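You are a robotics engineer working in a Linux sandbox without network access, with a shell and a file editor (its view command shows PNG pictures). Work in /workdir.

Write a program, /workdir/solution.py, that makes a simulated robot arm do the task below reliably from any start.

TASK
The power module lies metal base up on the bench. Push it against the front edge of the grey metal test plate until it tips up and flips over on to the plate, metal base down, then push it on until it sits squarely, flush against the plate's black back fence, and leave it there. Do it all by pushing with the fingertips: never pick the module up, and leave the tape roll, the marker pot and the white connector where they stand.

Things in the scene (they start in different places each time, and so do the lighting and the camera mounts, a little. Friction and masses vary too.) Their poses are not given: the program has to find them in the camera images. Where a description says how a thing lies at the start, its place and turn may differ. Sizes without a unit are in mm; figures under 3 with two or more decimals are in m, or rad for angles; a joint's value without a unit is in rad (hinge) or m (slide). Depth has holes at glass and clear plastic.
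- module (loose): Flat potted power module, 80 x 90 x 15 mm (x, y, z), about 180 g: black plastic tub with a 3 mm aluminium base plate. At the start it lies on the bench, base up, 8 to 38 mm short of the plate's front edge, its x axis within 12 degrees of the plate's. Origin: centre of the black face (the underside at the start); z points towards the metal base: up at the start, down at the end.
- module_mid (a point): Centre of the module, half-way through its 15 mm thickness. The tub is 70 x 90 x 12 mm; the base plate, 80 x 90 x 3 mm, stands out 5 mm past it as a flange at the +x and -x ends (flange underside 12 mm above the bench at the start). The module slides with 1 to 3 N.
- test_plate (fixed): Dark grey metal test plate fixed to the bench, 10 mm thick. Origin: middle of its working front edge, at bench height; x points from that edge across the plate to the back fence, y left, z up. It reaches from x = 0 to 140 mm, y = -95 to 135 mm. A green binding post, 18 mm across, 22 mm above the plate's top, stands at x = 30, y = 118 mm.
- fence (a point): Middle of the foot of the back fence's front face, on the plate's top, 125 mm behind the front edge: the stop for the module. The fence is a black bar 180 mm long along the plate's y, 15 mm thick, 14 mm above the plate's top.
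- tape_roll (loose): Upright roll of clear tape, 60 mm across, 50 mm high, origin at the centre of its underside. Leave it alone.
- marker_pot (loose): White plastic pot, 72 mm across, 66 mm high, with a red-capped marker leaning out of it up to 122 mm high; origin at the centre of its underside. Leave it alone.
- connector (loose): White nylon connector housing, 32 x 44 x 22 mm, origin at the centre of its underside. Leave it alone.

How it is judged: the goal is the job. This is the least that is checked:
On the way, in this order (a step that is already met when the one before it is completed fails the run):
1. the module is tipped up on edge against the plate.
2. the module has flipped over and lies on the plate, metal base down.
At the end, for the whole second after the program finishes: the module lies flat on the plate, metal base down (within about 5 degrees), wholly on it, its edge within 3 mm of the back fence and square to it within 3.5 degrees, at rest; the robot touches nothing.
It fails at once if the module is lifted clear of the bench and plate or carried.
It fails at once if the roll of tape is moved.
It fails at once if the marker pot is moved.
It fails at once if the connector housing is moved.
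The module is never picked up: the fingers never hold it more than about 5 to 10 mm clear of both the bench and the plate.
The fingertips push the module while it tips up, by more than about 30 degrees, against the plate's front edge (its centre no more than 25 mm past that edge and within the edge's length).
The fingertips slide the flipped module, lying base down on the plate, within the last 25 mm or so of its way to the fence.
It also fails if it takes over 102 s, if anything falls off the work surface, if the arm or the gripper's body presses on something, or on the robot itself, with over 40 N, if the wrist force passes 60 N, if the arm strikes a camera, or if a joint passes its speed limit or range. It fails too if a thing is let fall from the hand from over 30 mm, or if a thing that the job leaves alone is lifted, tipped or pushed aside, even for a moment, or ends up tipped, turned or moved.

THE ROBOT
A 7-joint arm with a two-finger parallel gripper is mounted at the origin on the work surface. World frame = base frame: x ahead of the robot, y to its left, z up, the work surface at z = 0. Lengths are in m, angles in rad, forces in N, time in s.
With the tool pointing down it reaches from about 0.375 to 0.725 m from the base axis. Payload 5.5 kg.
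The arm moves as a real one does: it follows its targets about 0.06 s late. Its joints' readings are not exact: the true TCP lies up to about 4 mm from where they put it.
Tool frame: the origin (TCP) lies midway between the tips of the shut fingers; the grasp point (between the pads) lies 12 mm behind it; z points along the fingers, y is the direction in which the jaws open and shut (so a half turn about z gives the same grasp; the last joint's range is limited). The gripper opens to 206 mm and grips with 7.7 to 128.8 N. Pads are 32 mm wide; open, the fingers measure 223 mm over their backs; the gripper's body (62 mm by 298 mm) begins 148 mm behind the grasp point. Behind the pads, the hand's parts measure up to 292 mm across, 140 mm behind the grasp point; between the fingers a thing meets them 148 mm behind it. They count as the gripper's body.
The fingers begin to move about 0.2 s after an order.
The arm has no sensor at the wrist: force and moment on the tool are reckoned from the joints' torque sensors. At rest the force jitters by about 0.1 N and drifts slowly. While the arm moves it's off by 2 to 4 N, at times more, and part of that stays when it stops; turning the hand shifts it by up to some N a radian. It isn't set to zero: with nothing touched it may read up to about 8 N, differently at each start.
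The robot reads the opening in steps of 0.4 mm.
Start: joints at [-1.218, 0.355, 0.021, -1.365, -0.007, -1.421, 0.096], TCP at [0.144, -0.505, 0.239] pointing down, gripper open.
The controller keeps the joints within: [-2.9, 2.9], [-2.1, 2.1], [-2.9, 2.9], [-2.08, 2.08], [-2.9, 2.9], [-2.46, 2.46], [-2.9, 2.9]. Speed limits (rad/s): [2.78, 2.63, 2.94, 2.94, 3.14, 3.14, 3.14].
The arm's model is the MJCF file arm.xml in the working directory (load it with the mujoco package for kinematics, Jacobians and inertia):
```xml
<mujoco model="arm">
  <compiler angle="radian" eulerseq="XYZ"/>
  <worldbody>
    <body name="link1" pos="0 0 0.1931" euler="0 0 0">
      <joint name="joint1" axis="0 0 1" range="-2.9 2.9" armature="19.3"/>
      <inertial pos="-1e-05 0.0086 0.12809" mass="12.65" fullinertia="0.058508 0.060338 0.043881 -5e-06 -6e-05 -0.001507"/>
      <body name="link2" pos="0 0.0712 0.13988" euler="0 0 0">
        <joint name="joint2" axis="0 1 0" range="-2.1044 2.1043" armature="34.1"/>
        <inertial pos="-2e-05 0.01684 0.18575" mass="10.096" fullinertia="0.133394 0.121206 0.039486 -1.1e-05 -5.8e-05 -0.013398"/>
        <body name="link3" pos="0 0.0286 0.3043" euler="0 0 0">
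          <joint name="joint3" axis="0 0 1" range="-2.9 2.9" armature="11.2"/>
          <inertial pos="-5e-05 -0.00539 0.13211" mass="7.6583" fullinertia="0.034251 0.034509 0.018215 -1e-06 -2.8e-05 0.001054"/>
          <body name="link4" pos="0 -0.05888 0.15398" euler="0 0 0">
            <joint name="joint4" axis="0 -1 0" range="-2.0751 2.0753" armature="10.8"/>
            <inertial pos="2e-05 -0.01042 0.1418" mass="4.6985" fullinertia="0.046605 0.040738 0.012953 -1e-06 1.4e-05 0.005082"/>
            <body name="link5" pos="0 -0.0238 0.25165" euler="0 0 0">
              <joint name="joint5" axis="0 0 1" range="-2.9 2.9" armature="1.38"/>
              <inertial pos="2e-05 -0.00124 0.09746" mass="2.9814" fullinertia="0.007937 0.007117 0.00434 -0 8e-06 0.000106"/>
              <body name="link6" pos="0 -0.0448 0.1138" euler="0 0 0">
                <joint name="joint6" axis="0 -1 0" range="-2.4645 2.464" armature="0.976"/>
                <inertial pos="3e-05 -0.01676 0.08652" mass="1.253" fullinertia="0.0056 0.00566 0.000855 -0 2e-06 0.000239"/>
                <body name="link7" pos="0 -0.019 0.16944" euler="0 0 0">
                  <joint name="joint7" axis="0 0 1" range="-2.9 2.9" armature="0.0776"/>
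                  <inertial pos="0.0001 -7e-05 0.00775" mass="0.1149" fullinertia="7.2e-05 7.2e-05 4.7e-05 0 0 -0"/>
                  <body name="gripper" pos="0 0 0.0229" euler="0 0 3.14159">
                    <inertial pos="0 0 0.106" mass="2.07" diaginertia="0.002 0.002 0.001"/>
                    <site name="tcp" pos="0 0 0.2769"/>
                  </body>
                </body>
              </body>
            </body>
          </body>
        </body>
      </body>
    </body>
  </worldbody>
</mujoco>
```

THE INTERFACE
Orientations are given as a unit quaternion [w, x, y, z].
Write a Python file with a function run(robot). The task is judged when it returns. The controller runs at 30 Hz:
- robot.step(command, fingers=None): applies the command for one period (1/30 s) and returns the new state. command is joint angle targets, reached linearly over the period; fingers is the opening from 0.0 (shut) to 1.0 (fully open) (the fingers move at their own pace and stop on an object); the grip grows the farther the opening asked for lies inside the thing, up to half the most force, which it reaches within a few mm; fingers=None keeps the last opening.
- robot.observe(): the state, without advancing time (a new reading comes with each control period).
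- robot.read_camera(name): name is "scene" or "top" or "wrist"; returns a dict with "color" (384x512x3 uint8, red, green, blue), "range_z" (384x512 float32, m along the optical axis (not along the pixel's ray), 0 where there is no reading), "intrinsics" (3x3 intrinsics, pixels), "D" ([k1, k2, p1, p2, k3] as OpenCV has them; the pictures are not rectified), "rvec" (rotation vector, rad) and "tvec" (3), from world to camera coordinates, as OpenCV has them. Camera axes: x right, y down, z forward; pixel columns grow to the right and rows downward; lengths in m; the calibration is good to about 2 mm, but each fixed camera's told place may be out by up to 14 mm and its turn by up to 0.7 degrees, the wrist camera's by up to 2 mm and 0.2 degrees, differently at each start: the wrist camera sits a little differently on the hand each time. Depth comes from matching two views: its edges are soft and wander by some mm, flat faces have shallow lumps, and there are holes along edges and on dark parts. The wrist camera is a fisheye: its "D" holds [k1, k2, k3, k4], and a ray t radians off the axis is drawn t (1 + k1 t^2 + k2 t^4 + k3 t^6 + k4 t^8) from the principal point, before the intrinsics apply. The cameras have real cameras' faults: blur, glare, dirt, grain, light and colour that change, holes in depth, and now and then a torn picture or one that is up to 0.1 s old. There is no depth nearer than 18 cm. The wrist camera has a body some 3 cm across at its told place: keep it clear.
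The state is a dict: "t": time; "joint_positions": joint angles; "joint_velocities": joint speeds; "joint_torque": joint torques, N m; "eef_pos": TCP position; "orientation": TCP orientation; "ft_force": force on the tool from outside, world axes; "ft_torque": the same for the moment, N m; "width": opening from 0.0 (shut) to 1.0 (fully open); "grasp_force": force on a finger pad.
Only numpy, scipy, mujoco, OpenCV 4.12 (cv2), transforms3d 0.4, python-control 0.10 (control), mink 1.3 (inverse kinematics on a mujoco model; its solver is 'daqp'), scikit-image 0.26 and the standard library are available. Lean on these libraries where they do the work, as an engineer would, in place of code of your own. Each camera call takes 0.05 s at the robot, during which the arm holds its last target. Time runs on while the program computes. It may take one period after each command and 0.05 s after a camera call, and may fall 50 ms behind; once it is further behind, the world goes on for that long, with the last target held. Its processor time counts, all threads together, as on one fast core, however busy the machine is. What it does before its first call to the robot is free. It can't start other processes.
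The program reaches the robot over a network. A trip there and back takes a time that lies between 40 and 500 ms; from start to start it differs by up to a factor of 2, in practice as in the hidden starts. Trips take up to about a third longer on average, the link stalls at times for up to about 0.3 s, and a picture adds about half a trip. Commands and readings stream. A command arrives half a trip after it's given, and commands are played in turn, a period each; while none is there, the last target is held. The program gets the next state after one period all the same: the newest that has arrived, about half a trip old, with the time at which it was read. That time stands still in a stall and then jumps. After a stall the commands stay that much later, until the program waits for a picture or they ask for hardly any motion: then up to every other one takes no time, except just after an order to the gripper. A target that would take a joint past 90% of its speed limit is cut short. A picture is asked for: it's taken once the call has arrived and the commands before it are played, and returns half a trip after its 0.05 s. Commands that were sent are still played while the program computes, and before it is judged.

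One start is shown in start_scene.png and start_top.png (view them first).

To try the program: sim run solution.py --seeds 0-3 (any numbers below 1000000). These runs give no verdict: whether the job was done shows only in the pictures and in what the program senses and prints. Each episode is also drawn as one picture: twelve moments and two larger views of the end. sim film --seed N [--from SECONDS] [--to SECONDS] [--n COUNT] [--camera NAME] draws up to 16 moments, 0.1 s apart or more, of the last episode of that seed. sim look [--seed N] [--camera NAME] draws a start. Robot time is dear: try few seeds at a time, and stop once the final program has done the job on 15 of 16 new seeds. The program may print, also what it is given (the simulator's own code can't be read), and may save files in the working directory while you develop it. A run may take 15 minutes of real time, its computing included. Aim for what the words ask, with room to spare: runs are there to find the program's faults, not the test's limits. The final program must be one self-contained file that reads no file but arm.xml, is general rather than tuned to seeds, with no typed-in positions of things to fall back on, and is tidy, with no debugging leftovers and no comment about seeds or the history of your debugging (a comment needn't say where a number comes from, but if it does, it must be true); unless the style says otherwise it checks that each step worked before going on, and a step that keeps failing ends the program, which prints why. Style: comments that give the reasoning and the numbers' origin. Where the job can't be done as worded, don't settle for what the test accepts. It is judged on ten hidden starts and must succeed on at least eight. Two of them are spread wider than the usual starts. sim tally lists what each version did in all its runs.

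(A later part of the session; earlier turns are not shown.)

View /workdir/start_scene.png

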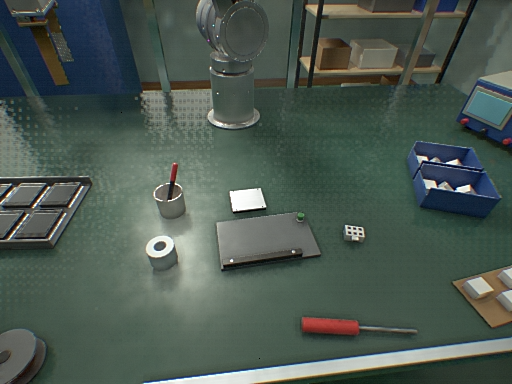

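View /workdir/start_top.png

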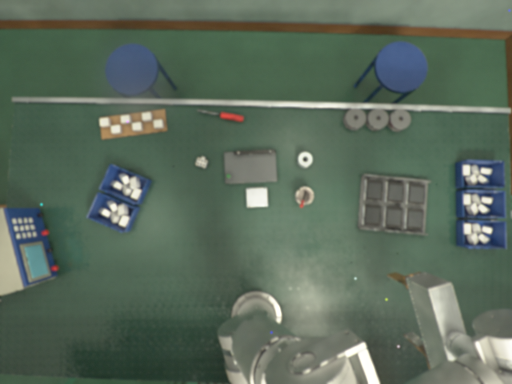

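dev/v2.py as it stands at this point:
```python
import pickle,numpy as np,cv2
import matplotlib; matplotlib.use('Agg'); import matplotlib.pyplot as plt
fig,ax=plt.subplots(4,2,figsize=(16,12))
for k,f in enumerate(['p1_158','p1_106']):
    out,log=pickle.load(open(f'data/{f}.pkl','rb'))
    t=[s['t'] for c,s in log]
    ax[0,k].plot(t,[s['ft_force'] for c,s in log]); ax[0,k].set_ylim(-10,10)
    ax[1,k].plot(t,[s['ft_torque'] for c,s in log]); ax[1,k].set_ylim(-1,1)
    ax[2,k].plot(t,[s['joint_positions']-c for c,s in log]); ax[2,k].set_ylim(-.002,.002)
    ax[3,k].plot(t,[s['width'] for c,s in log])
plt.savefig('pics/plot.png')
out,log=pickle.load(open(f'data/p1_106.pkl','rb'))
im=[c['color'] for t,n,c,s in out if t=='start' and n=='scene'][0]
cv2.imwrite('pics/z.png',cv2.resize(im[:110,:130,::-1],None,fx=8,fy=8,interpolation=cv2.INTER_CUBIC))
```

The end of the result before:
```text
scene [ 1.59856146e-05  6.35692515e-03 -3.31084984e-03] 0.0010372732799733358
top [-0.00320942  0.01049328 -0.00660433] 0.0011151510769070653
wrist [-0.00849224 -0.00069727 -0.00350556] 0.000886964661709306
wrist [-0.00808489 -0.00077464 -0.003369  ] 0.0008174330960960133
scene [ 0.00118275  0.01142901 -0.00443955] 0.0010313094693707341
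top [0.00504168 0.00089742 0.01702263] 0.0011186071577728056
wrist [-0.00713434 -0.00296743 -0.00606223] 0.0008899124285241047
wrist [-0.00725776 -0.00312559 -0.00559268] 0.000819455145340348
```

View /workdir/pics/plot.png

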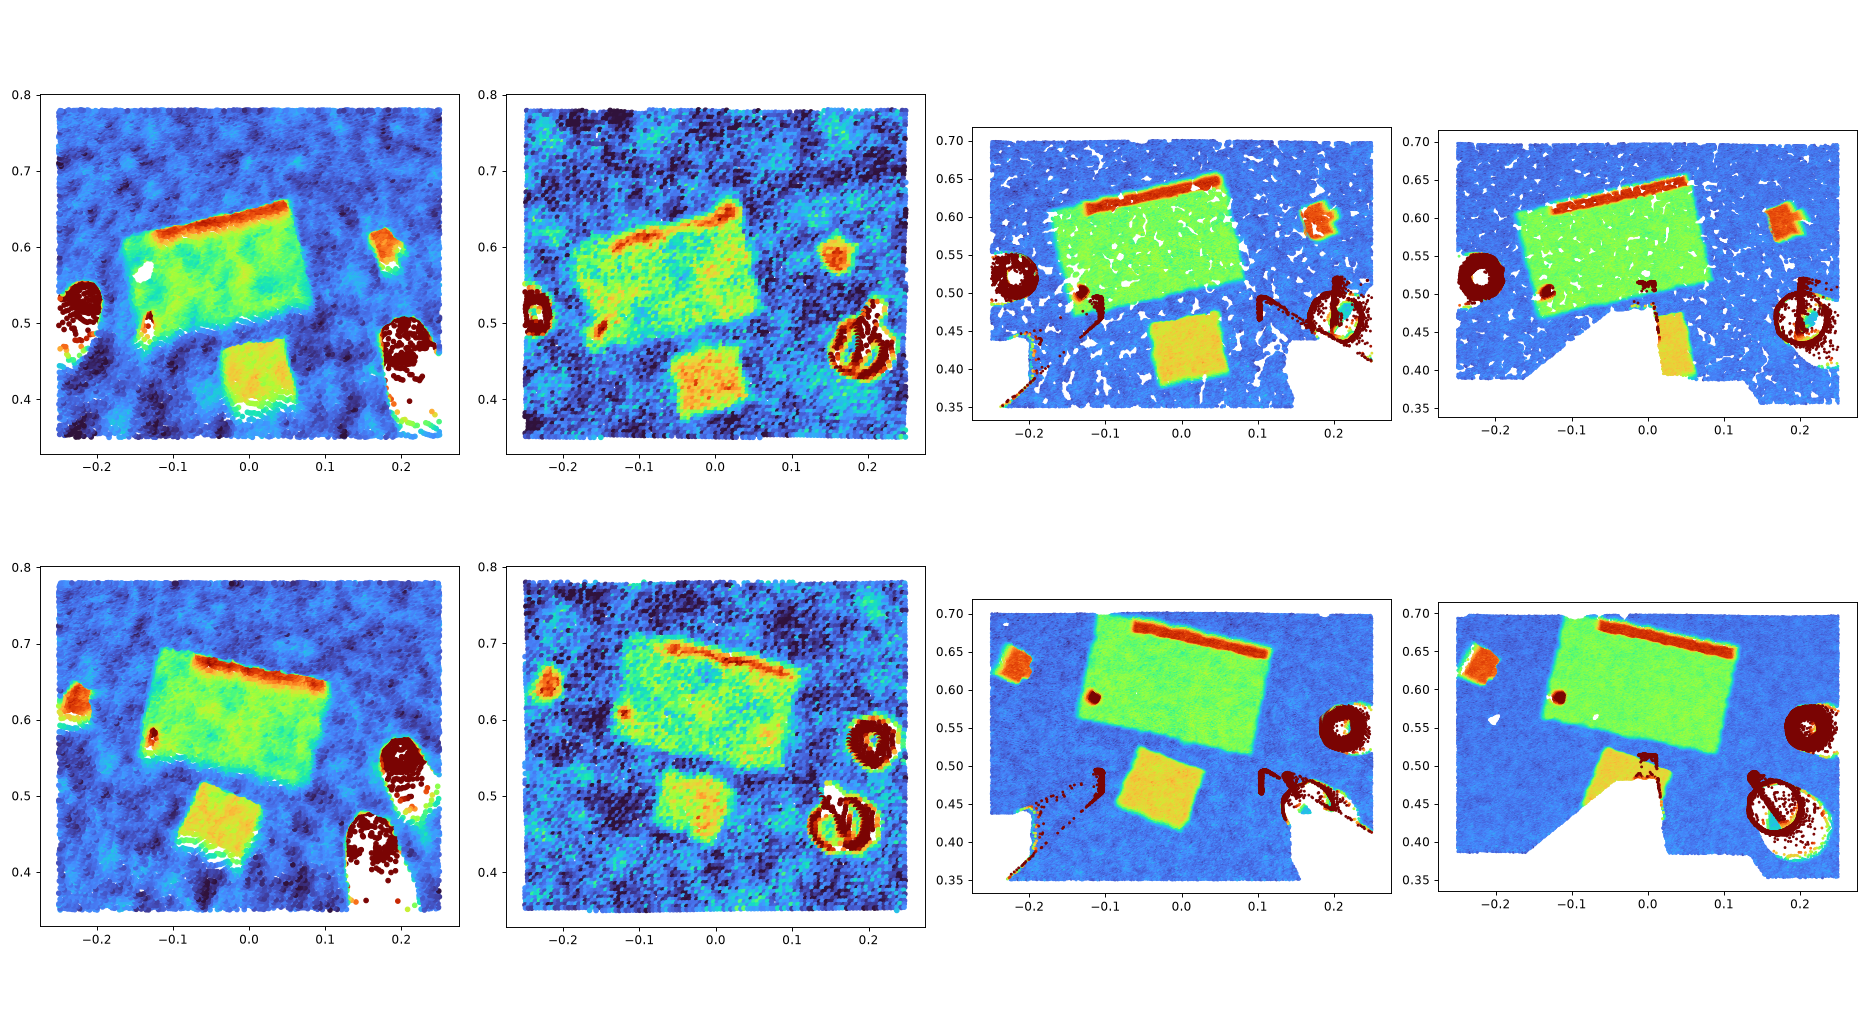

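```bash
cd /workdir; cat > dev/reach.py <<'E'
import numpy as np, mujoco
from scipy.optimize import minimize
from scipy.spatial.transform import Rotation as Rot
np.set_printoptions(precision=2,suppress=True,linewidth=150)
m=mujoco.MjModel.from_xml_path('arm.xml'); d=mujoco.MjData(m)
def fk(q):
    d.qpos[:]=q; mujoco.mj_kinematics(m,d)
    return d.site_xpos[0].copy(), d.site_xmat[0].reshape(3,3).copy()
for tilt in (10,0,-10,-20):
  R=Rot.from_euler('y',tilt,degrees=True).as_matrix()@np.diag([1.,-1,-1])
  for q3 in (-2,-1.5,-1,-.6,-.3,0,.3,.6,1,1.5,2):
    b=[(-2.8,2.8),(-2.05,2.05),(q3,q3),(-2.04,0),(-2.8,2.8),(-2.4,-.2),(-2.8,2.8)]
    def con(q):
        p,r=fk(q); return np.r_[p[1],p[2]-.002,Rot.from_matrix(r@R.T).as_rotvec()]
    r=minimize(lambda q:fk(q)[0][0],[-q3*.6,.6,q3,-1.9,0,-.7,0],bounds=b,constraints={'type':'eq','fun':con},method='SLSQP')
    fk(r.x)
    print(tilt,q3,r.success,round(r.fun,3),r.x,'elbow',d.xpos[4])
E
python dev/reach.py
```

```text
10 -2 True 0.233 [ 0.44  1.86 -2.   -2.04  1.45 -2.08 -1.62] elbow [0.36 0.31 0.26]
10 -1.5 True 0.217 [ 0.76  1.36 -1.5  -2.04  1.24 -1.47 -1.24] elbow [0.25 0.37 0.49]
10 -1 True 0.236 [ 0.79  0.81 -1.   -2.04  0.8  -0.98 -0.69] elbow [0.16 0.26 0.68]
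10 -0.6 True 0.273 [ 0.58  0.57 -0.6  -2.04  0.42 -0.85 -0.29] elbow [0.15 0.16 0.74]
10 -0.3 True 0.305 [ 0.35  0.47 -0.3  -2.04  0.2  -0.83 -0.08] elbow [0.17 0.11 0.75]
10 0 True 0.338 [ 0.11  0.43  0.   -2.04  0.03 -0.85  0.09] elbow [0.18 0.06 0.75]
10 0.3 True 0.37 [-0.13  0.41  0.3  -2.04 -0.12 -0.88  0.24] elbow [0.2  0.02 0.75]
10 0.6 True 0.401 [-0.36  0.43  0.6  -2.04 -0.25 -0.93  0.39] elbow [ 0.22 -0.03  0.74]
10 1 True 0.437 [-0.64  0.51  1.   -2.04 -0.43 -1.03  0.6 ] elbow [ 0.25 -0.1   0.71]
10 1.5 True 0.47 [-0.91  0.76  1.5  -2.04 -0.68 -1.29  0.91] elbow [ 0.3  -0.22  0.62]
10 2 True 0.482 [-0.98  1.28  2.   -2.04 -0.94 -1.86  1.22] elbow [ 0.36 -0.31  0.41]
0 -2 True 0.307 [ 0.46  1.8  -2.   -2.04  1.59 -2.05 -1.52] elbow [0.36 0.32 0.28]
0 -1.5 True 0.291 [ 0.78  1.29 -1.5  -2.04  1.35 -1.38 -1.23] elbow [0.24 0.37 0.52]
0 -1 True 0.31 [ 0.8   0.76 -1.   -2.04  0.88 -0.85 -0.72] elbow [0.15 0.25 0.7 ]
0 -0.6 True 0.349 [ 0.58  0.54 -0.6  -2.04  0.46 -0.7  -0.31] elbow [0.14 0.16 0.74]
0 -0.3 True 0.383 [ 0.36  0.45 -0.3  -2.04  0.21 -0.68 -0.08] elbow [0.16 0.11 0.75]
0 0 True 0.419 [ 0.11  0.41  0.   -2.04  0.   -0.69  0.11] elbow [0.18 0.06 0.75]
0 0.3 True 0.453 [-0.13  0.4   0.3  -2.04 -0.18 -0.72  0.28] elbow [0.2  0.02 0.75]
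0 0.6 True 0.485 [-0.36  0.42  0.6  -2.04 -0.34 -0.78  0.44] elbow [ 0.22 -0.03  0.74]
0 1 True 0.522 [-0.64  0.5   1.   -2.04 -0.55 -0.89  0.66] elbow [ 0.25 -0.1   0.71]
0 1.5 True 0.554 [-0.91  0.77  1.5  -2.04 -0.84 -1.19  0.95] elbow [ 0.3  -0.23  0.62]
0 2 True 0.564 [-0.97  1.29  2.   -2.04 -1.12 -1.81  1.18] elbow [ 0.36 -0.31  0.41]
-10 -2 True 0.389 [ 0.48  1.79 -2.   -2.04  1.78 -2.03 -1.42] elbow [0.35 0.32 0.29]
-10 -1.5 True 0.371 [ 0.77  1.28 -1.5  -2.04  1.51 -1.32 -1.27] elbow [0.23 0.36 0.52]
-10 -1 True 0.386 [ 0.78  0.76 -1.   -2.04  1.05 -0.73 -0.86] elbow [0.15 0.25 0.7 ]
-10 -0.6 True 0.426 [ 0.58  0.54 -0.6  -2.04  0.58 -0.53 -0.42] elbow [0.15 0.16 0.74]
-10 -0.3 True 0.465 [ 0.35  0.47 -0.3  -2.04  0.25 -0.49 -0.12] elbow [0.16 0.11 0.75]
-10 0 True 0.505 [ 0.11  0.43  0.   -2.04 -0.04 -0.5   0.14] elbow [0.19 0.06 0.75]
-10 0.3 True 0.543 [-0.13  0.43  0.3  -2.04 -0.29 -0.53  0.37] elbow [0.21 0.02 0.74]
-10 0.6 True 0.577 [-0.37  0.45  0.6  -2.04 -0.51 -0.6   0.57] elbow [ 0.23 -0.03  0.73]
-10 1 True 0.614 [-0.65  0.55  1.   -2.04 -0.76 -0.75  0.8 ] elbow [ 0.26 -0.11  0.7 ]
-10 1.5 True 0.642 [-0.91  0.82  1.5  -2.04 -1.06 -1.12  1.04] elbow [ 0.31 -0.24  0.6 ]
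-10 2 True 0.648 [-0.95  1.36  2.   -2.04 -1.34 -1.77  1.15] elbow [ 0.37 -0.3   0.38]
-20 -2 True 0.476 [ 0.49  1.82 -2.   -2.04  2.   -2.   -1.31] elbow [0.34 0.33 0.27]
-20 -1.5 True 0.456 [ 0.75  1.32 -1.5  -2.04  1.72 -1.3  -1.34] elbow [0.25 0.36 0.51]
-20 -1 True 0.464 [ 0.73  0.79 -1.   -2.04  1.35 -0.65 -1.13] elbow [0.17 0.25 0.69]
-20 -0.6 True 0.496 [ 0.54  0.58 -0.6  -2.04  0.88 -0.37 -0.72] elbow [0.16 0.16 0.74]
-20 -0.3 True 0.541 [ 0.34  0.51 -0.3  -2.04  0.4  -0.28 -0.26] elbow [0.18 0.11 0.74]
-20 0 True 0.596 [ 0.11  0.49  0.   -2.04 -0.14 -0.27  0.23] elbow [0.21 0.06 0.74]
-20 0.3 True 0.643 [-0.15  0.5   0.3  -2.04 -0.58 -0.32  0.62] elbow [0.24 0.01 0.73]
-20 0.6 True 0.677 [-0.39  0.53  0.6  -2.04 -0.87 -0.43  0.86] elbow [ 0.26 -0.05  0.71]
-20 1 True 0.708 [-0.66  0.63  1.   -2.04 -1.11 -0.64  1.04] elbow [ 0.29 -0.14  0.67]
-20 1.5 True 0.729 [-0.9   0.93  1.5  -2.04 -1.34 -1.08  1.15] elbow [ 0.32 -0.26  0.56]
-20 2 True 0.73 [-0.93  1.47  2.   -2.04 -1.6  -1.75  1.1 ] elbow [ 0.38 -0.3   0.33]
```

```bash
cd /workdir; cat > dev/core.py <<'E'
import cv2
import mujoco
import numpy as np
from scipy import ndimage
from scipy.optimize import least_squares
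from scipy.spatial.transform import Rotation
from scipy.special import expit
MM=1e-3; DT=1/30
def rot2(a):
    c,s=np.cos(a),np.sin(a); return np.array([[c,-s],[s,c]])
def to_local(pose,xy): return (xy-pose[:2])@rot2(pose[2])
def to_world(pose,xy): return pose[:2]+np.asarray(xy)@rot2(pose[2]).T
def soft_box(p,x0,x1,y0,y1,s):
    x,y=p[...,0],p[...,1]
    return expit((x-x0)/s)*expit((x1-x)/s)*expit((y-y0)/s)*expit((y1-y)/s)
def plate_relief(p,s=1.2):
    return 10*soft_box(p,0,140,-95,135,s)+14*soft_box(p,125,140,-90,90,s)+22*soft_box(p,22,38,110,126,s)
def cloud(pic,fisheye):
    v,u=np.nonzero(pic['range_z']>0)
    px=np.stack([u,v],-1).astype(float)[:,None]
    und=cv2.fisheye.undistortPoints if fisheye else cv2.undistortPoints
    rays=und(px,np.asarray(pic['intrinsics'],float),np.asarray(pic['D'],float))[:,0]
    P=np.c_[rays,np.ones(len(rays))]*pic['range_z'][v,u,None]
    P=(P-pic['tvec'])@cv2.Rodrigues(np.asarray(pic['rvec'],float))[0]/MM
    P=P[(P[:,0]>250)&(P[:,0]<850)&(abs(P[:,1])<400)&(P[:,2]<150)]
    A=np.c_[P[:,:2],np.ones(len(P))]; h=P[:,2]-np.percentile(P[:,2],35)
    for band in (6,4,3,2,2):
        w=abs(h)<band; co=np.linalg.lstsq(A[w][::5],P[w,2][::5],rcond=None)[0]; h=P[:,2]-A@co
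    return np.c_[P[:,:2],h],co
def raster(P,x0,x1,y0,y1,cell):
    bins=[np.arange(x0,x1+cell/2,cell),np.arange(y0,y1+cell/2,cell)]
    n=np.histogram2d(P[:,0],P[:,1],bins)[0]; s=np.histogram2d(P[:,0],P[:,1],bins,weights=P[:,2])[0]
    idx=ndimage.distance_transform_edt(n==0,return_distances=False,return_indices=True)
    return (s/np.maximum(n,1))[tuple(idx)].astype(np.float32)
def grid(x0,x1,y0,y1,cell):
    return np.stack(np.meshgrid(np.arange(x0+cell/2,x1,cell),np.arange(y0+cell/2,y1,cell),indexing='ij'),-1)
def search_plate(P):
    H=np.clip(raster(P,250,850,-400,400,4),-5,35)
    T=plate_relief(grid(-8,152,-108,148,4),2).astype(np.float32)
    G=grid(-400,400,-400,400,4); best=(np.inf,None)
    for yaw in np.radians(np.arange(-60,61,3)):
        fr=np.array([550,0,yaw]); W=((to_world(fr,G)-[250,-400])/4-.5).astype(np.float32)
        Hr=cv2.remap(H,W[...,1],W[...,0],cv2.INTER_LINEAR)
        c,_,(j,i),_=cv2.minMaxLoc(cv2.matchTemplate(Hr,T,cv2.TM_SQDIFF))
        if c<best[0]: best=(c,np.r_[to_world(fr,[-400+4*i+8,-400+4*j+108]),yaw])
    return best[1]
def fit_plate(P,pose):
    for _ in range(2):
        L=to_local(pose,P[:,:2]); Q=P[(L[:,0]>-14)&(L[:,0]<154)&(L[:,1]>-109)&(L[:,1]<149)]
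        Q=Q[::max(1,len(Q)//8000)]
        r=least_squares(lambda p:plate_relief(to_local(p,Q[:,:2]))-Q[:,2],pose,loss='cauchy',f_scale=2,x_scale=[1,1,.01],max_nfev=15)
        pose=r.x
    return pose,np.mean(abs(r.fun)<3)
def find_module(P,plate):
    L=np.c_[to_local(plate,P[:,:2]),P[:,2]]
    G=grid(-160,124,-120,120,2); H=raster(L,-160,124,-120,120,2)
    ex=H-plate_relief(G)
    mask=ndimage.binary_opening((ex>6)&(H<45),np.ones((5,5)))
    lab,n=ndimage.label(mask)
    area=np.bincount(lab.ravel())[1:]*4; k=np.argmin(abs(area-7000))+1
    c,_,ang=cv2.minAreaRect(G[lab==k].astype(np.float32))
    pose=np.r_[c,np.radians((ang+45)%90-45)]
    M=to_local(pose,L[:,:2]); Q=L[(abs(M[:,0])<50)&(abs(M[:,1])<55)]
    base=plate_relief(Q[:,:2])
    def res(p):
        M=to_local(p[:3],Q[:,:2]); b=soft_box(M,-p[3]/2,p[3]/2,-p[4]/2,p[4]/2,1.2)
        return base*(1-b)+b*(p[5]+M@p[6:8])-Q[:,2]
    r=least_squares(res,np.r_[pose,75,90,np.median(H[lab==k]),0,0],loss='cauchy',f_scale=2,x_scale=[1,1,.01,1,1,1,.01,.01],max_nfev=20)
    return r.x
class Arm:
    def __init__(s,robot):
        s.robot=robot; s.m=mujoco.MjModel.from_xml_path('arm.xml'); s.d=mujoco.MjData(s.m)
        s.state=robot.observe(); s.q=np.array(s.state['joint_positions']); s.frame=np.zeros(3); s.log=[]; s.tag=''; s.pics=[]; s.pose=np.zeros(4)
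    def fk(s,q):
        s.d.qpos[:]=q; mujoco.mj_kinematics(s.m,s.d); mujoco.mj_comPos(s.m,s.d)
        return s.d.site_xpos[0].copy(),s.d.site_xmat[0].reshape(3,3).copy()
    def ik(s,pose,q):
        R=Rotation.from_euler('ZY',[s.frame[2],pose[3]]).as_matrix()@np.diag([1.,-1,-1])
        p=np.r_[to_world(s.frame,pose[:2]),pose[2]]*MM-.016*R[:,0]
        q=q.copy(); J=np.zeros((6,7)); free=[0,1,3,4,5,6]
        for _ in range(50):
            p0,R0=s.fk(q); e=np.r_[p-p0,Rotation.from_matrix(R@R0.T).as_rotvec()]
            if np.linalg.norm(e)<1e-6: break
            mujoco.mj_jacSite(s.m,s.d,J[:3],J[3:],0); dq=np.linalg.solve(J[:,free],e); q[free]+=dq*min(1,.3/abs(dq).max())
        assert np.all(abs(q)<s.m.jnt_range[:,1]-.01),q
        return q
    def send(s,q,f=None):
        s.q=q; s.state=st=s.robot.step(q,f)
        R=Rotation.from_quat(st['orientation'],scalar_first=True).as_matrix(); p=(st['eef_pos']+.016*R[:,0])/MM
        s.tip=np.r_[to_local(s.frame,p[:2]),p[2]]; F=st['ft_force']; s.F=np.r_[F[:2]@rot2(s.frame[2]),F[2]]
        s.log.append(dict(tag=s.tag,t=st['t'],cmd=s.pose.copy(),tip=s.tip,F=s.F,q=q,st=st))
    def step(s,pose,f=None):
        s.pose=np.array(pose,float); s.send(s.ik(s.pose,s.q),f)
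    def hold(s,T,f=None):
        for _ in range(round(T/DT)): s.send(s.q,f)
    def swing(s,pose,T,f=None):
        q0=s.q; q1=s.ik(np.array(pose,float),np.array([.8,.8,-1.2,-1.7,1,-1.2,-.9])); s.pose=np.array(pose,float)
        for a in ease(T): s.send(q0+a*(q1-q0),f)
    def move(s,pose,T,f=None):
        p0=s.pose
        for a in ease(T): s.step(p0+a*(np.array(pose)-p0),f)
    def mean(s,n=8): return np.mean([l['F'] for l in s.log[-n:]],0)
    def look(s,name):
        pic=s.robot.read_camera(name); s.pics.append((s.tag,name,pic)); return cloud(pic,name=='wrist')
    def creep(s,v,stop,T):
        for _ in range(round(T/DT)):
            s.step(s.pose+np.r_[v,0]*DT)
            if stop(): return True
        return False
def ease(T):
    a=np.linspace(0,1,max(2,round(T/DT))+1)[1:]; return a**3*(10-15*a+6*a*a)
E
cat > dev/t1.py <<'E'
import sys,time,pickle; sys.path.insert(0,'dev'); from core import *
np.set_printoptions(precision=3,suppress=True,linewidth=150)
for f in ['p1_158','p1_106']:
    out,log=pickle.load(open(f'data/{f}.pkl','rb'))
    for t,n,c,s in out:
        if t in('start','start2') and n!='wrist' or t in('a','a2') and n=='wrist':
            t0=time.process_time();P,co=cloud(c,n=='wrist'); t1=time.process_time();p=search_plate(P);t2=time.process_time(); p2,g=fit_plate(P,p); t3=time.process_time();m=find_module(P,p2)
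            print(n,p,p2,round(g,2),m,np.diff([t0,t1,t2,t3,time.process_time()]))
E
OMP_NUM_THREADS=1 python dev/t1.py
cat > dev/e1_body.py <<'E'
import pickle
np.set_printoptions(precision=3,suppress=True,linewidth=150)
def run(robot):
    a=Arm(robot)
    try: body(a)
    finally: pickle.dump((a.log,a.pics),open('data/e1.pkl','wb'))
def body(a):
    P,_=a.look('scene'); plate,g=fit_plate(P,search_plate(P)); a.frame=plate
    a.swing([-35,0,200,0],3.5); a.hold(.4)
    P,co=a.look('wrist'); plate,g=fit_plate(P,plate); m=find_module(P,plate); print(plate,g,m,co); a.frame=plate
    y=m[1]; x=m[0]-40-45*abs(np.sin(m[2]))-8
    a.move([x,y,60,0],1.5,45/206); a.move([x,y,5,0],1.5); a.hold(.6); F0=a.mean(); a.tag='bench'
    a.creep([0,0,-2],lambda:a.F[2]-F0[2]>7,8); a.hold(1.5); z=a.tip[2]; print('bench',z,a.pose,a.F-F0)
    a.tag='up'; a.move([x,y,z+7,0],1); a.hold(.6); F0=a.mean(); a.tag='push'
    a.creep([12,0,0],lambda:a.pose[0]>-82 or a.F[0]-F0[0]<-12,8)
    a.tag='seat'; a.creep([1.5,0,0],lambda:a.F[0]-F0[0]<-10,10); a.hold(1.5); print(a.pose,a.tip,a.F-F0)
    a.tag='down'; a.creep([0,0,-1.5],lambda:a.F[2]-F0[2]>25,3); a.hold(.7); print(a.pose,a.tip,a.F-F0)
    a.tag='lift'; a.creep([0,0,2],lambda:False,5); a.hold(.5); a.look('wrist'); a.look('scene')
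    a.creep([0,0,2],lambda:False,4); a.hold(.5); a.look('wrist'); a.look('scene')
    a.tag='back'; a.creep([-2,0,0],lambda:False,2); a.hold(.5)
E
cat dev/core.py dev/e1_body.py > dev/e1.py
```

```text
scene [506.716  11.246   0.209] [508.964   7.27    0.228] 0.81 [-78.754  -1.459  -0.015  90.315  90.398  14.906   0.005   0.006] [2.382 0.121 0.078 0.048]
top [493.283  26.214   0.262] [493.502  27.329   0.237] 0.6 [-71.384  -3.356   0.003  78.131  89.882  15.758  -0.021   0.032] [1.468 0.122 0.055 0.032]
scene [507.548   7.334   0.209] [508.914   6.751   0.229] 0.81 [-75.784  -0.455  -0.007  86.087  93.158  15.09    0.021   0.005] [0.169 0.137 0.069 0.044]
top [493.283  26.214   0.262] [493.188  26.347   0.246] 0.61 [-71.536  -0.878  -0.02   77.766  91.968  15.163  -0.022   0.014] [0.04  0.091 0.044 0.033]
wrist [498.891   9.583   0.209] [498.111   9.411   0.221] 0.95 [-74.533  -2.438  -0.042  81.95   91.525  15.017  -0.002  -0.001] [0.037 0.101 0.1   0.071]
wrist [498.891   9.583   0.209] [498.184   9.281   0.219] 0.96 [-74.387  -2.842  -0.028  81.848  91.535  14.919   0.002  -0.001] [0.035 0.106 0.109 0.075]
wrist [498.891   9.583   0.209] [498.5     9.039   0.223] 0.95 [-75.351  -2.063  -0.05   82.576  91.385  14.994   0.003   0.003] [0.037 0.119 0.133 0.095]
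scene [532.932  15.896  -0.209] [534.765  14.142  -0.202] 0.84 [-70.409   8.969  -0.206  83.426  93.568  14.891  -0.002   0.006] [0.043 0.12  0.098 0.052]
top [551.663   7.825  -0.209] [549.334   9.368  -0.23 ] 0.65 [-65.457   6.413  -0.038  77.106  90.492  13.035   0.06   -0.073] [0.039 0.112 0.037 0.027]
scene [532.932  15.896  -0.209] [534.349  13.173  -0.201] 0.83 [-70.562  10.943  -0.186  85.665  93.129  14.389  -0.009  -0.003] [0.039 0.097 0.07  0.044]
top [547.751   8.657  -0.209] [548.89    8.295  -0.211] 0.64 [-66.253   7.212  -0.156  79.143  88.182  13.305   0.061   0.028] [0.034 0.118 0.072 0.041]
wrist [534.35    3.327  -0.209] [534.781   4.255  -0.212] 0.93 [-68.806   8.765  -0.158  82.672  92.7    15.176   0.003   0.002] [0.049 0.131 0.128 0.077]
wrist [534.35    3.327  -0.209] [534.612   5.138  -0.217] 0.93 [-68.451   7.084  -0.146  83.182  93.122  15.169   0.005   0.004] [0.042 0.103 0.134 0.078]
wrist [534.35    3.327  -0.209] [534.826   4.47   -0.213] 0.93 [-68.761   8.78   -0.162  82.237  92.416  15.19   -0.     -0.   ] [0.044 0.119 0.13  0.074]
```

```bash
cd /workdir; sim run dev/e1.py --seeds 2; cat > dev/pl.py <<'E'
import pickle,sys,numpy as np
import matplotlib; matplotlib.use('Agg'); import matplotlib.pyplot as plt
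log,pics=pickle.load(open(sys.argv[1],'rb')); t0=float(sys.argv[2]); t1=float(sys.argv[3]) if len(sys.argv)>3 else 999
log=[l for l in log if t0<l['t']<t1]; t=np.array([l['t'] for l in log])
g=lambda k:np.array([l[k] for l in log])
fig,ax=plt.subplots(4,1,figsize=(18,13),sharex=True)
ax[0].plot(t,g('F'));ax[0].legend('xyz')
ax[1].plot(t,g('cmd')[:,0]);ax[1].plot(t,g('tip')[:,0]);ax[2].plot(t,g('cmd')[:,2]);ax[2].plot(t,g('tip')[:,2]);ax[3].plot(t,g('cmd')[:,:3]-g('tip'));ax[3].set_ylim(-2,2)
for i in range(1,len(log)):
    if log[i]['tag']!=log[i-1]['tag']:
        for a in ax:a.axvline(t[i],c='k',lw=.5)
        ax[0].text(t[i],ax[0].get_ylim()[1],log[i]['tag'])
for a in ax:a.grid()
plt.tight_layout();plt.savefig('pics/plot.png',dpi=85)
E
python dev/pl.py data/e1.pkl 8
```

View /workdir/pics/plot.png

```text
seed 2: ran (45.52 s, 0.72 s of it while the program computed)
  peaks (forces smoothed over 0.04 s; joint_speed as a share of its limit): {'wrist_N': 33.2, 'joint_speed': 0.37}
  printed:
    [534.871   5.714  -0.218] 0.9368131868131868 [-68.901   7.529  -0.176  82.859  91.898  15.149   0.005  -0.001] [-0.006 -0.004 -1.731]
    bench -0.7222212549969682 [-124.772    7.529   -1.2      0.   ] [-3.14   2.753 32.711]
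    [-72.072   7.529   6.278   0.   ] [-73.601   7.544   6.125] [-11.729  -2.902   7.739]
    [-72.072   7.529   1.778   0.   ] [-73.544   8.226   2.145] [-14.831  -2.318  13.467]
seed 2 drawn, picture: /workdir/pics/film_3_2.png
1 run
```

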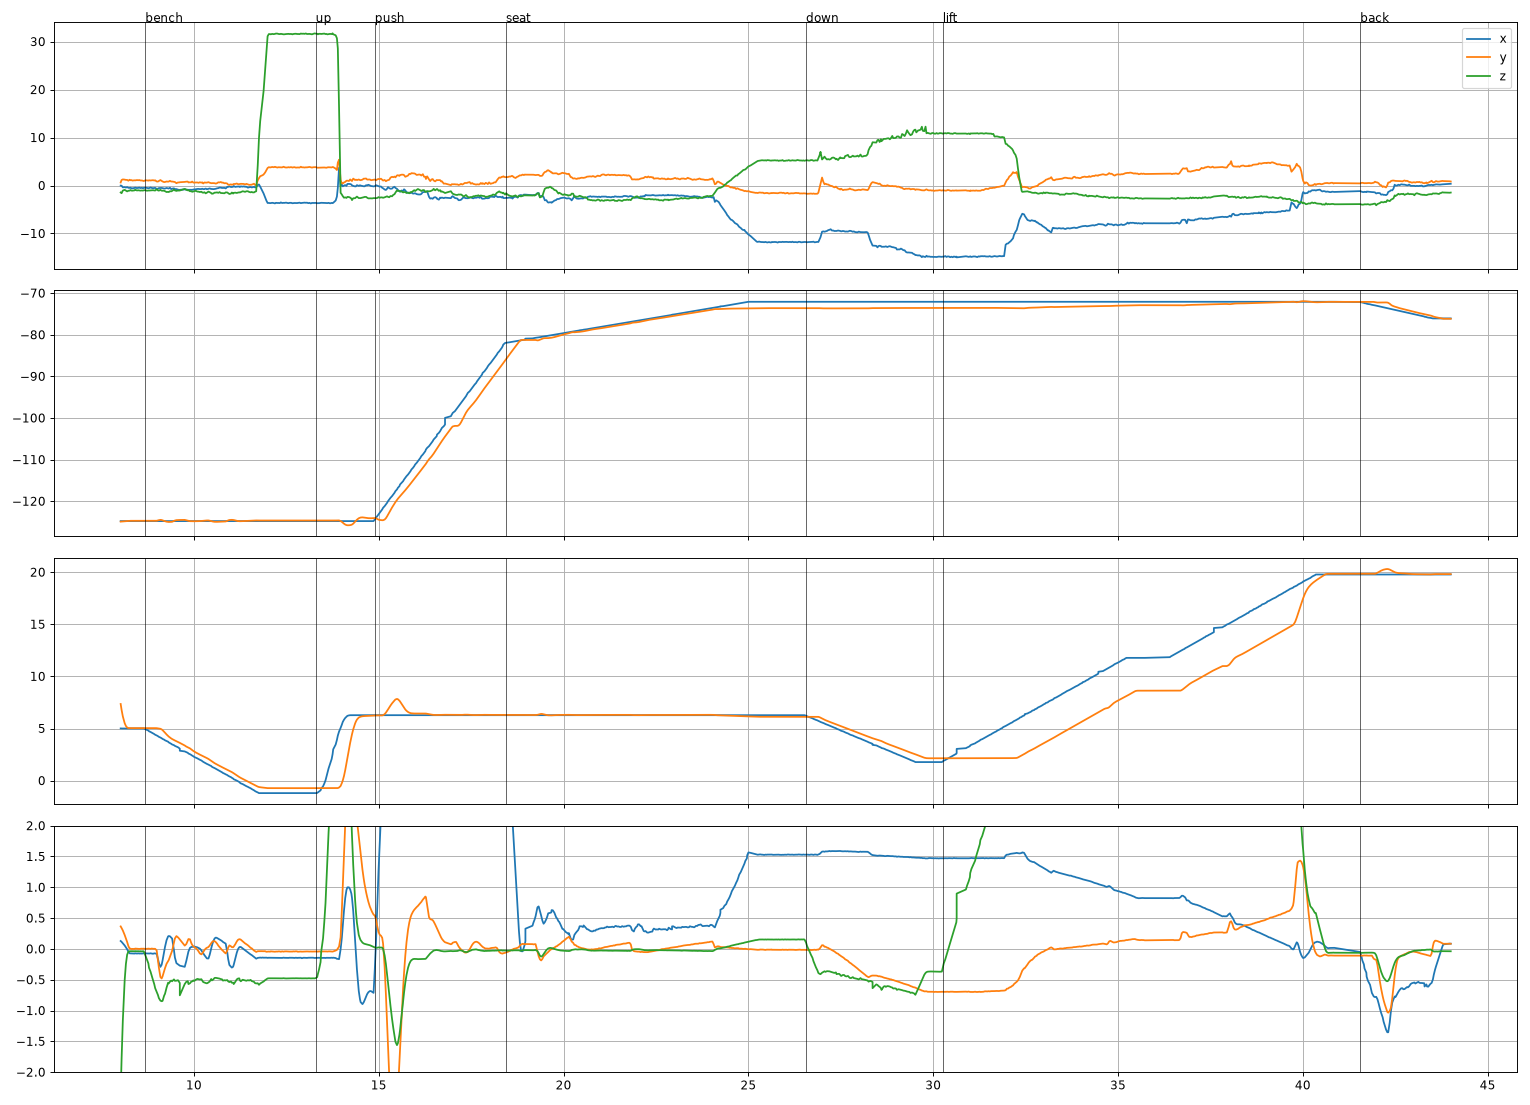

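```bash
cd /workdir; cat > dev/pj.py <<'E'
import pickle,sys,numpy as np,mujoco
import matplotlib; matplotlib.use('Agg'); import matplotlib.pyplot as plt
log,pics=pickle.load(open(sys.argv[1],'rb')); t0=float(sys.argv[2]); t1=float(sys.argv[3]) if len(sys.argv)>3 else 999
log=[l for l in log if t0<l['t']<t1]; t=np.array([l['t'] for l in log])
m=mujoco.MjModel.from_xml_path('arm.xml'); d=mujoco.MjData(m)
q=np.array([l['q'] for l in log]); qm=np.array([l['st']['joint_positions'] for l in log]); tau=np.array([l['st']['joint_torque'] for l in log])
G=[];JF=[]
for l in log:
    d.qpos[:]=l['st']['joint_positions']; mujoco.mj_forward(m,d); G.append(d.qfrc_bias.copy())
J=np.zeros((6,7)); mujoco.mj_jacSite(m,d,J[:3],J[3:],0); print(J.round(3),qm[-1])
qd=np.vstack([np.repeat(q[:1],7,0),q[:-7]])
fig,ax=plt.subplots(7,2,figsize=(20,14),sharex=True)
for j in range(7):
    ax[j,0].plot(t,(qd-qm)[:,j]*1e3,'r'); ax[j,0].set_ylim(-10,10); a2=ax[j,0].twinx(); a2.plot(t,qd[:,j]*1e3,'k',lw=.5);a2.plot(t,qm[:,j]*1e3,'b',lw=.5);ax[j,0].grid()
    ax[j,1].plot(t,(tau-G)[:,j]);ax[j,1].grid()
plt.tight_layout();plt.savefig('pics/plot.png',dpi=85)
E
python dev/pj.py data/e1.pkl 8; sim film --seed 2 --from 24 --to 44 --n 12 --camera wrist
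```

View /workdir/pics/plot.png

View /workdir/pics/film_3_2.png

```text
[[-0.033 -0.23  -0.169  0.556  0.265  0.36   0.   ]
 [ 0.447 -0.212  0.444  0.139  0.352 -0.301  0.   ]
 [ 0.    -0.35  -0.335  0.145 -0.06   0.    -0.   ]
 [ 0.    -0.678  0.65  -0.074  0.721 -0.641 -0.   ]
 [ 0.     0.735  0.6   -0.561 -0.601 -0.768 -0.   ]
 [ 1.     0.     0.467  0.824 -0.345  0.    -1.   ]] [ 0.74520117  1.08513819 -1.20008413 -1.62408938  1.07180484 -1.21875361
 -0.47740416]
picture: /workdir/pics/part_2_2.png
```

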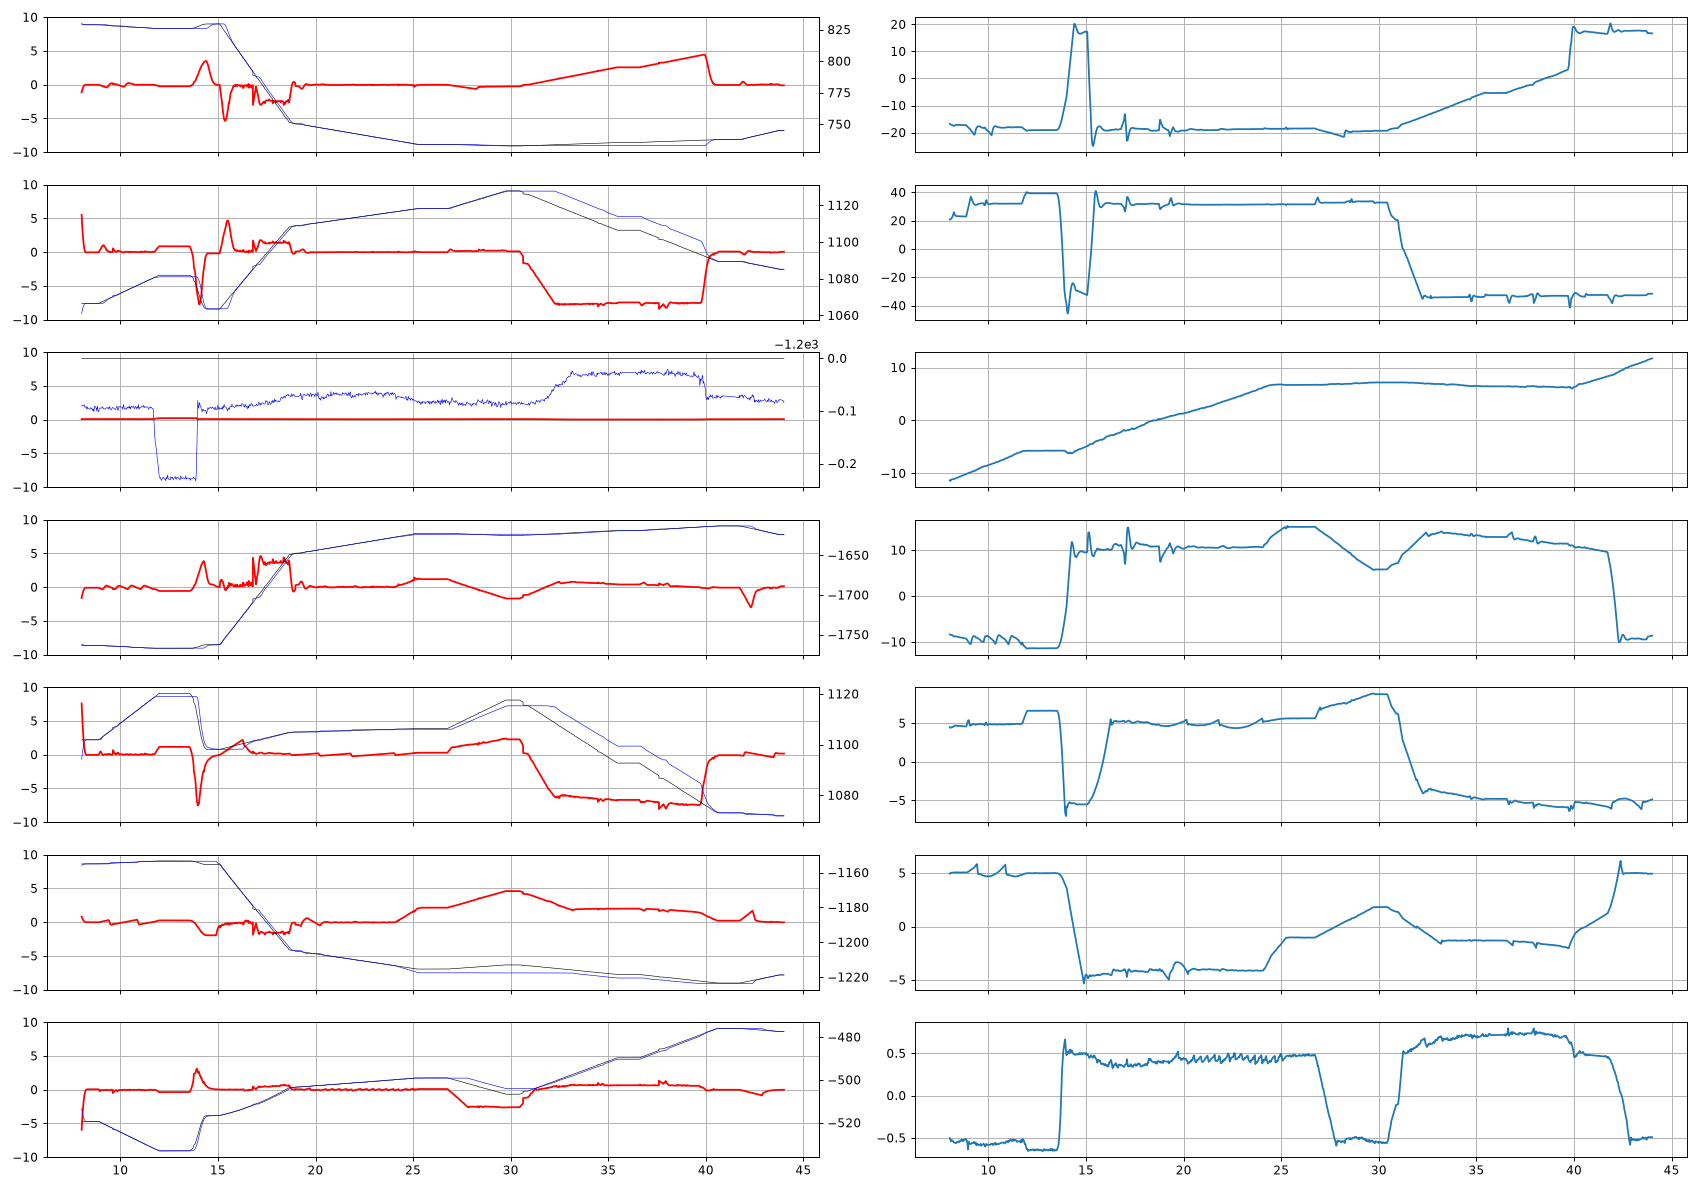

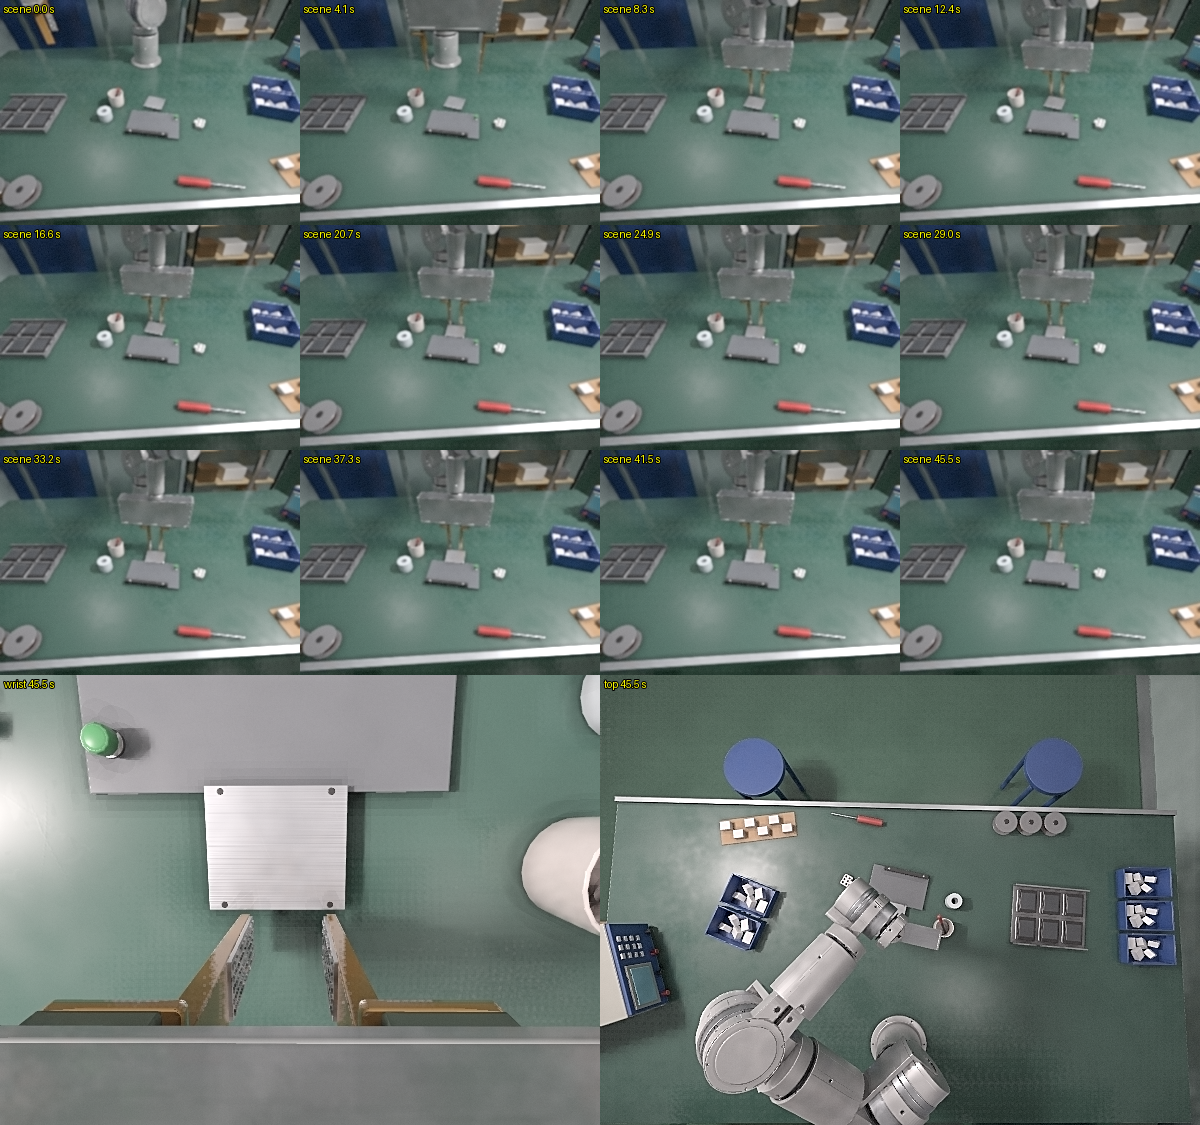

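```bash
cd /workdir; cat > dev/off.py <<'E'
import numpy as np, mujoco, itertools, sys
from multiprocessing import Pool
AL=np.radians(10)
def path(th,ths=np.radians(50),reach=3.):
    u=np.array([np.cos(th),-np.sin(th)]); w=np.array([np.sin(th),np.cos(th)])
    if th<np.arctan(.4): A=np.array([0,10])-75*u+2*w
    else: A=np.array([5/np.cos(min(th,ths)),10])-80*u
    d=min(9-.1*(np.degrees(th)-12),reach/np.sin(th-AL)) if th<np.radians(60) else reach/np.sin(th-AL)
    return A-d*np.array([np.sin(AL),np.cos(AL)])
def sim(a):
    muf,mup,dx,dz,ths=a
    f=lambda y:f'<geom type="box" size=".016 .004 .05" pos="-.016 {y} .05" friction="{muf}" priority="2" mass=".5"/>'
    m=mujoco.MjModel.from_xml_string(f'''<mujoco><option timestep=".001" cone="elliptic" impratio="10" integrator="implicitfast"/><default><geom solref=".004 1" solimp=".95 .99 .001"/></default><worldbody>
    <geom type="plane" size="1 1 1" friction=".8" priority="1"/><geom type="box" size=".07 .115 .005" pos=".07 .02 .005" friction="{mup}" priority="1"/>
    <body pos="-.0351 0 0"><freejoint/><geom type="box" size=".035 .045 .006" pos="0 0 .006" mass=".122"/><geom type="box" size=".04 .045 .0015" pos="0 0 .0135" mass=".058"/></body>
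    <body gravcomp="1"><joint type="slide" axis="1 0 0" damping="150"/><joint type="slide" axis="0 0 1" damping="400"/><body gravcomp="1" euler="0 10 .3">{f(.034)}{f(-.034)}</body></body></worldbody>
    <actuator/></mujoco>''')
    d=mujoco.MjData(m); d.qpos[7:]=[-.079,.002]
    W=[[-79,2],[-75.8,2+dz]]+[path(t,np.radians(ths))+[dx*min(1,(t/.8)**2),dz] for t in np.radians(np.arange(12,93,2))]
    W=np.array(W+[W[-1]+[26,0],W[-1]+[26,15]]); s=np.r_[0,np.cumsum(np.linalg.norm(np.diff(W,axis=0),axis=1))]
    Fm=0
    for k in range(int((s[-1]/14+.6)*1000)):
        c=np.array([np.interp(k*.014,s,W[:,i]) for i in(0,1)])*1e-3
        F=(c-d.qpos[7:])*[7000,40000]; d.qfrc_applied[6:]=F; mujoco.mj_step(m,d)
        if c[1]>.03: Fm=max(Fm,np.linalg.norm(d.qfrc_constraint[6:]))
    return d.xmat[1][8]<-.99,Fm,d.qpos[0]*1e3
if __name__=='__main__':
  with Pool(4) as p:
    for ths in(50,60):
      for muf,mup in[(.9,.2),(.9,.3),(.9,.5),(.9,1.),(.5,.3),(.5,.6),(1.3,.5)]:
        r=p.map(sim,[(muf,mup,dx,dz,ths) for dx,dz in[(0,-2),(0,-1),(0,0),(0,1),(0,2),(-1.5,0),(1.5,0)]])
        print(ths,muf,mup,' | '.join(f'{"ok" if o else "NO"} {F:4.0f}N {x:3.0f}' for o,F,x in r),flush=True)
E
time python dev/off.py
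```

```text
50 0.9 0.2 NO    3N -10 | NO    2N -20 | NO    2N -25 | NO    4N -29 | NO   16N -40 | NO    2N -27 | NO    2N -24
50 0.9 0.3 ok    5N  54 | ok    2N  57 | ok    2N  58 | ok    4N  58 | NO   16N -40 | ok    2N  60 | ok    2N  55
50 0.9 0.5 ok    6N  53 | ok    2N  54 | ok    2N  53 | ok    4N  54 | ok   38N  56 | ok    2N  54 | ok    2N  53
50 0.9 1.0 ok   23N  52 | ok    6N  51 | ok    2N  51 | ok    5N  52 | ok   38N  53 | ok    2N  51 | ok    6N  51
50 0.5 0.3 ok    5N  55 | ok    2N  57 | ok    2N  57 | ok   10N  57 | NO    0N -36 | ok    3N  57 | ok    2N  55
50 0.5 0.6 ok   10N  53 | ok    2N  53 | ok    3N  52 | ok   10N  53 | NO    0N -36 | ok    3N  53 | ok    2N  52
50 1.3 0.5 ok    6N  54 | ok    2N  53 | ok    2N  53 | ok    2N  53 | ok   12N  54 | ok    2N  54 | ok    2N  54
60 0.9 0.2 NO    4N  -8 | NO    2N -18 | NO    2N -23 | NO    4N -27 | NO   16N -30 | NO    2N -24 | NO    2N -21
60 0.9 0.3 ok    5N  55 | ok    2N  56 | ok    2N  55 | ok    4N  55 | ok   16N  55 | ok    3N  55 | ok    2N  56
60 0.9 0.5 ok    9N  55 | ok    4N  54 | ok    3N  53 | ok    5N  55 | ok   38N  57 | ok    4N  55 | ok    2N  53
60 0.9 1.0 ok   28N  53 | ok   19N  51 | ok    4N  51 | ok    5N  52 | ok   41N  54 | ok    5N  51 | ok   17N  51
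60 0.5 0.3 ok    5N  54 | ok    2N  55 | ok    2N  55 | ok   10N  55 | NO    0N -36 | ok    3N  56 | ok    2N  55
60 0.5 0.6 ok   14N  54 | ok    8N  53 | ok    3N  52 | ok   10N  53 | NO    0N -36 | ok    3N  53 | ok    7N  53
60 1.3 0.5 ok    9N  55 | ok    2N  54 | ok    4N  53 | ok    4N  53 | ok   12N  55 | ok    4N  55 | ok    2N  53

real	0m16.317s
user	0m48.669s
sys	0m0.419s
```

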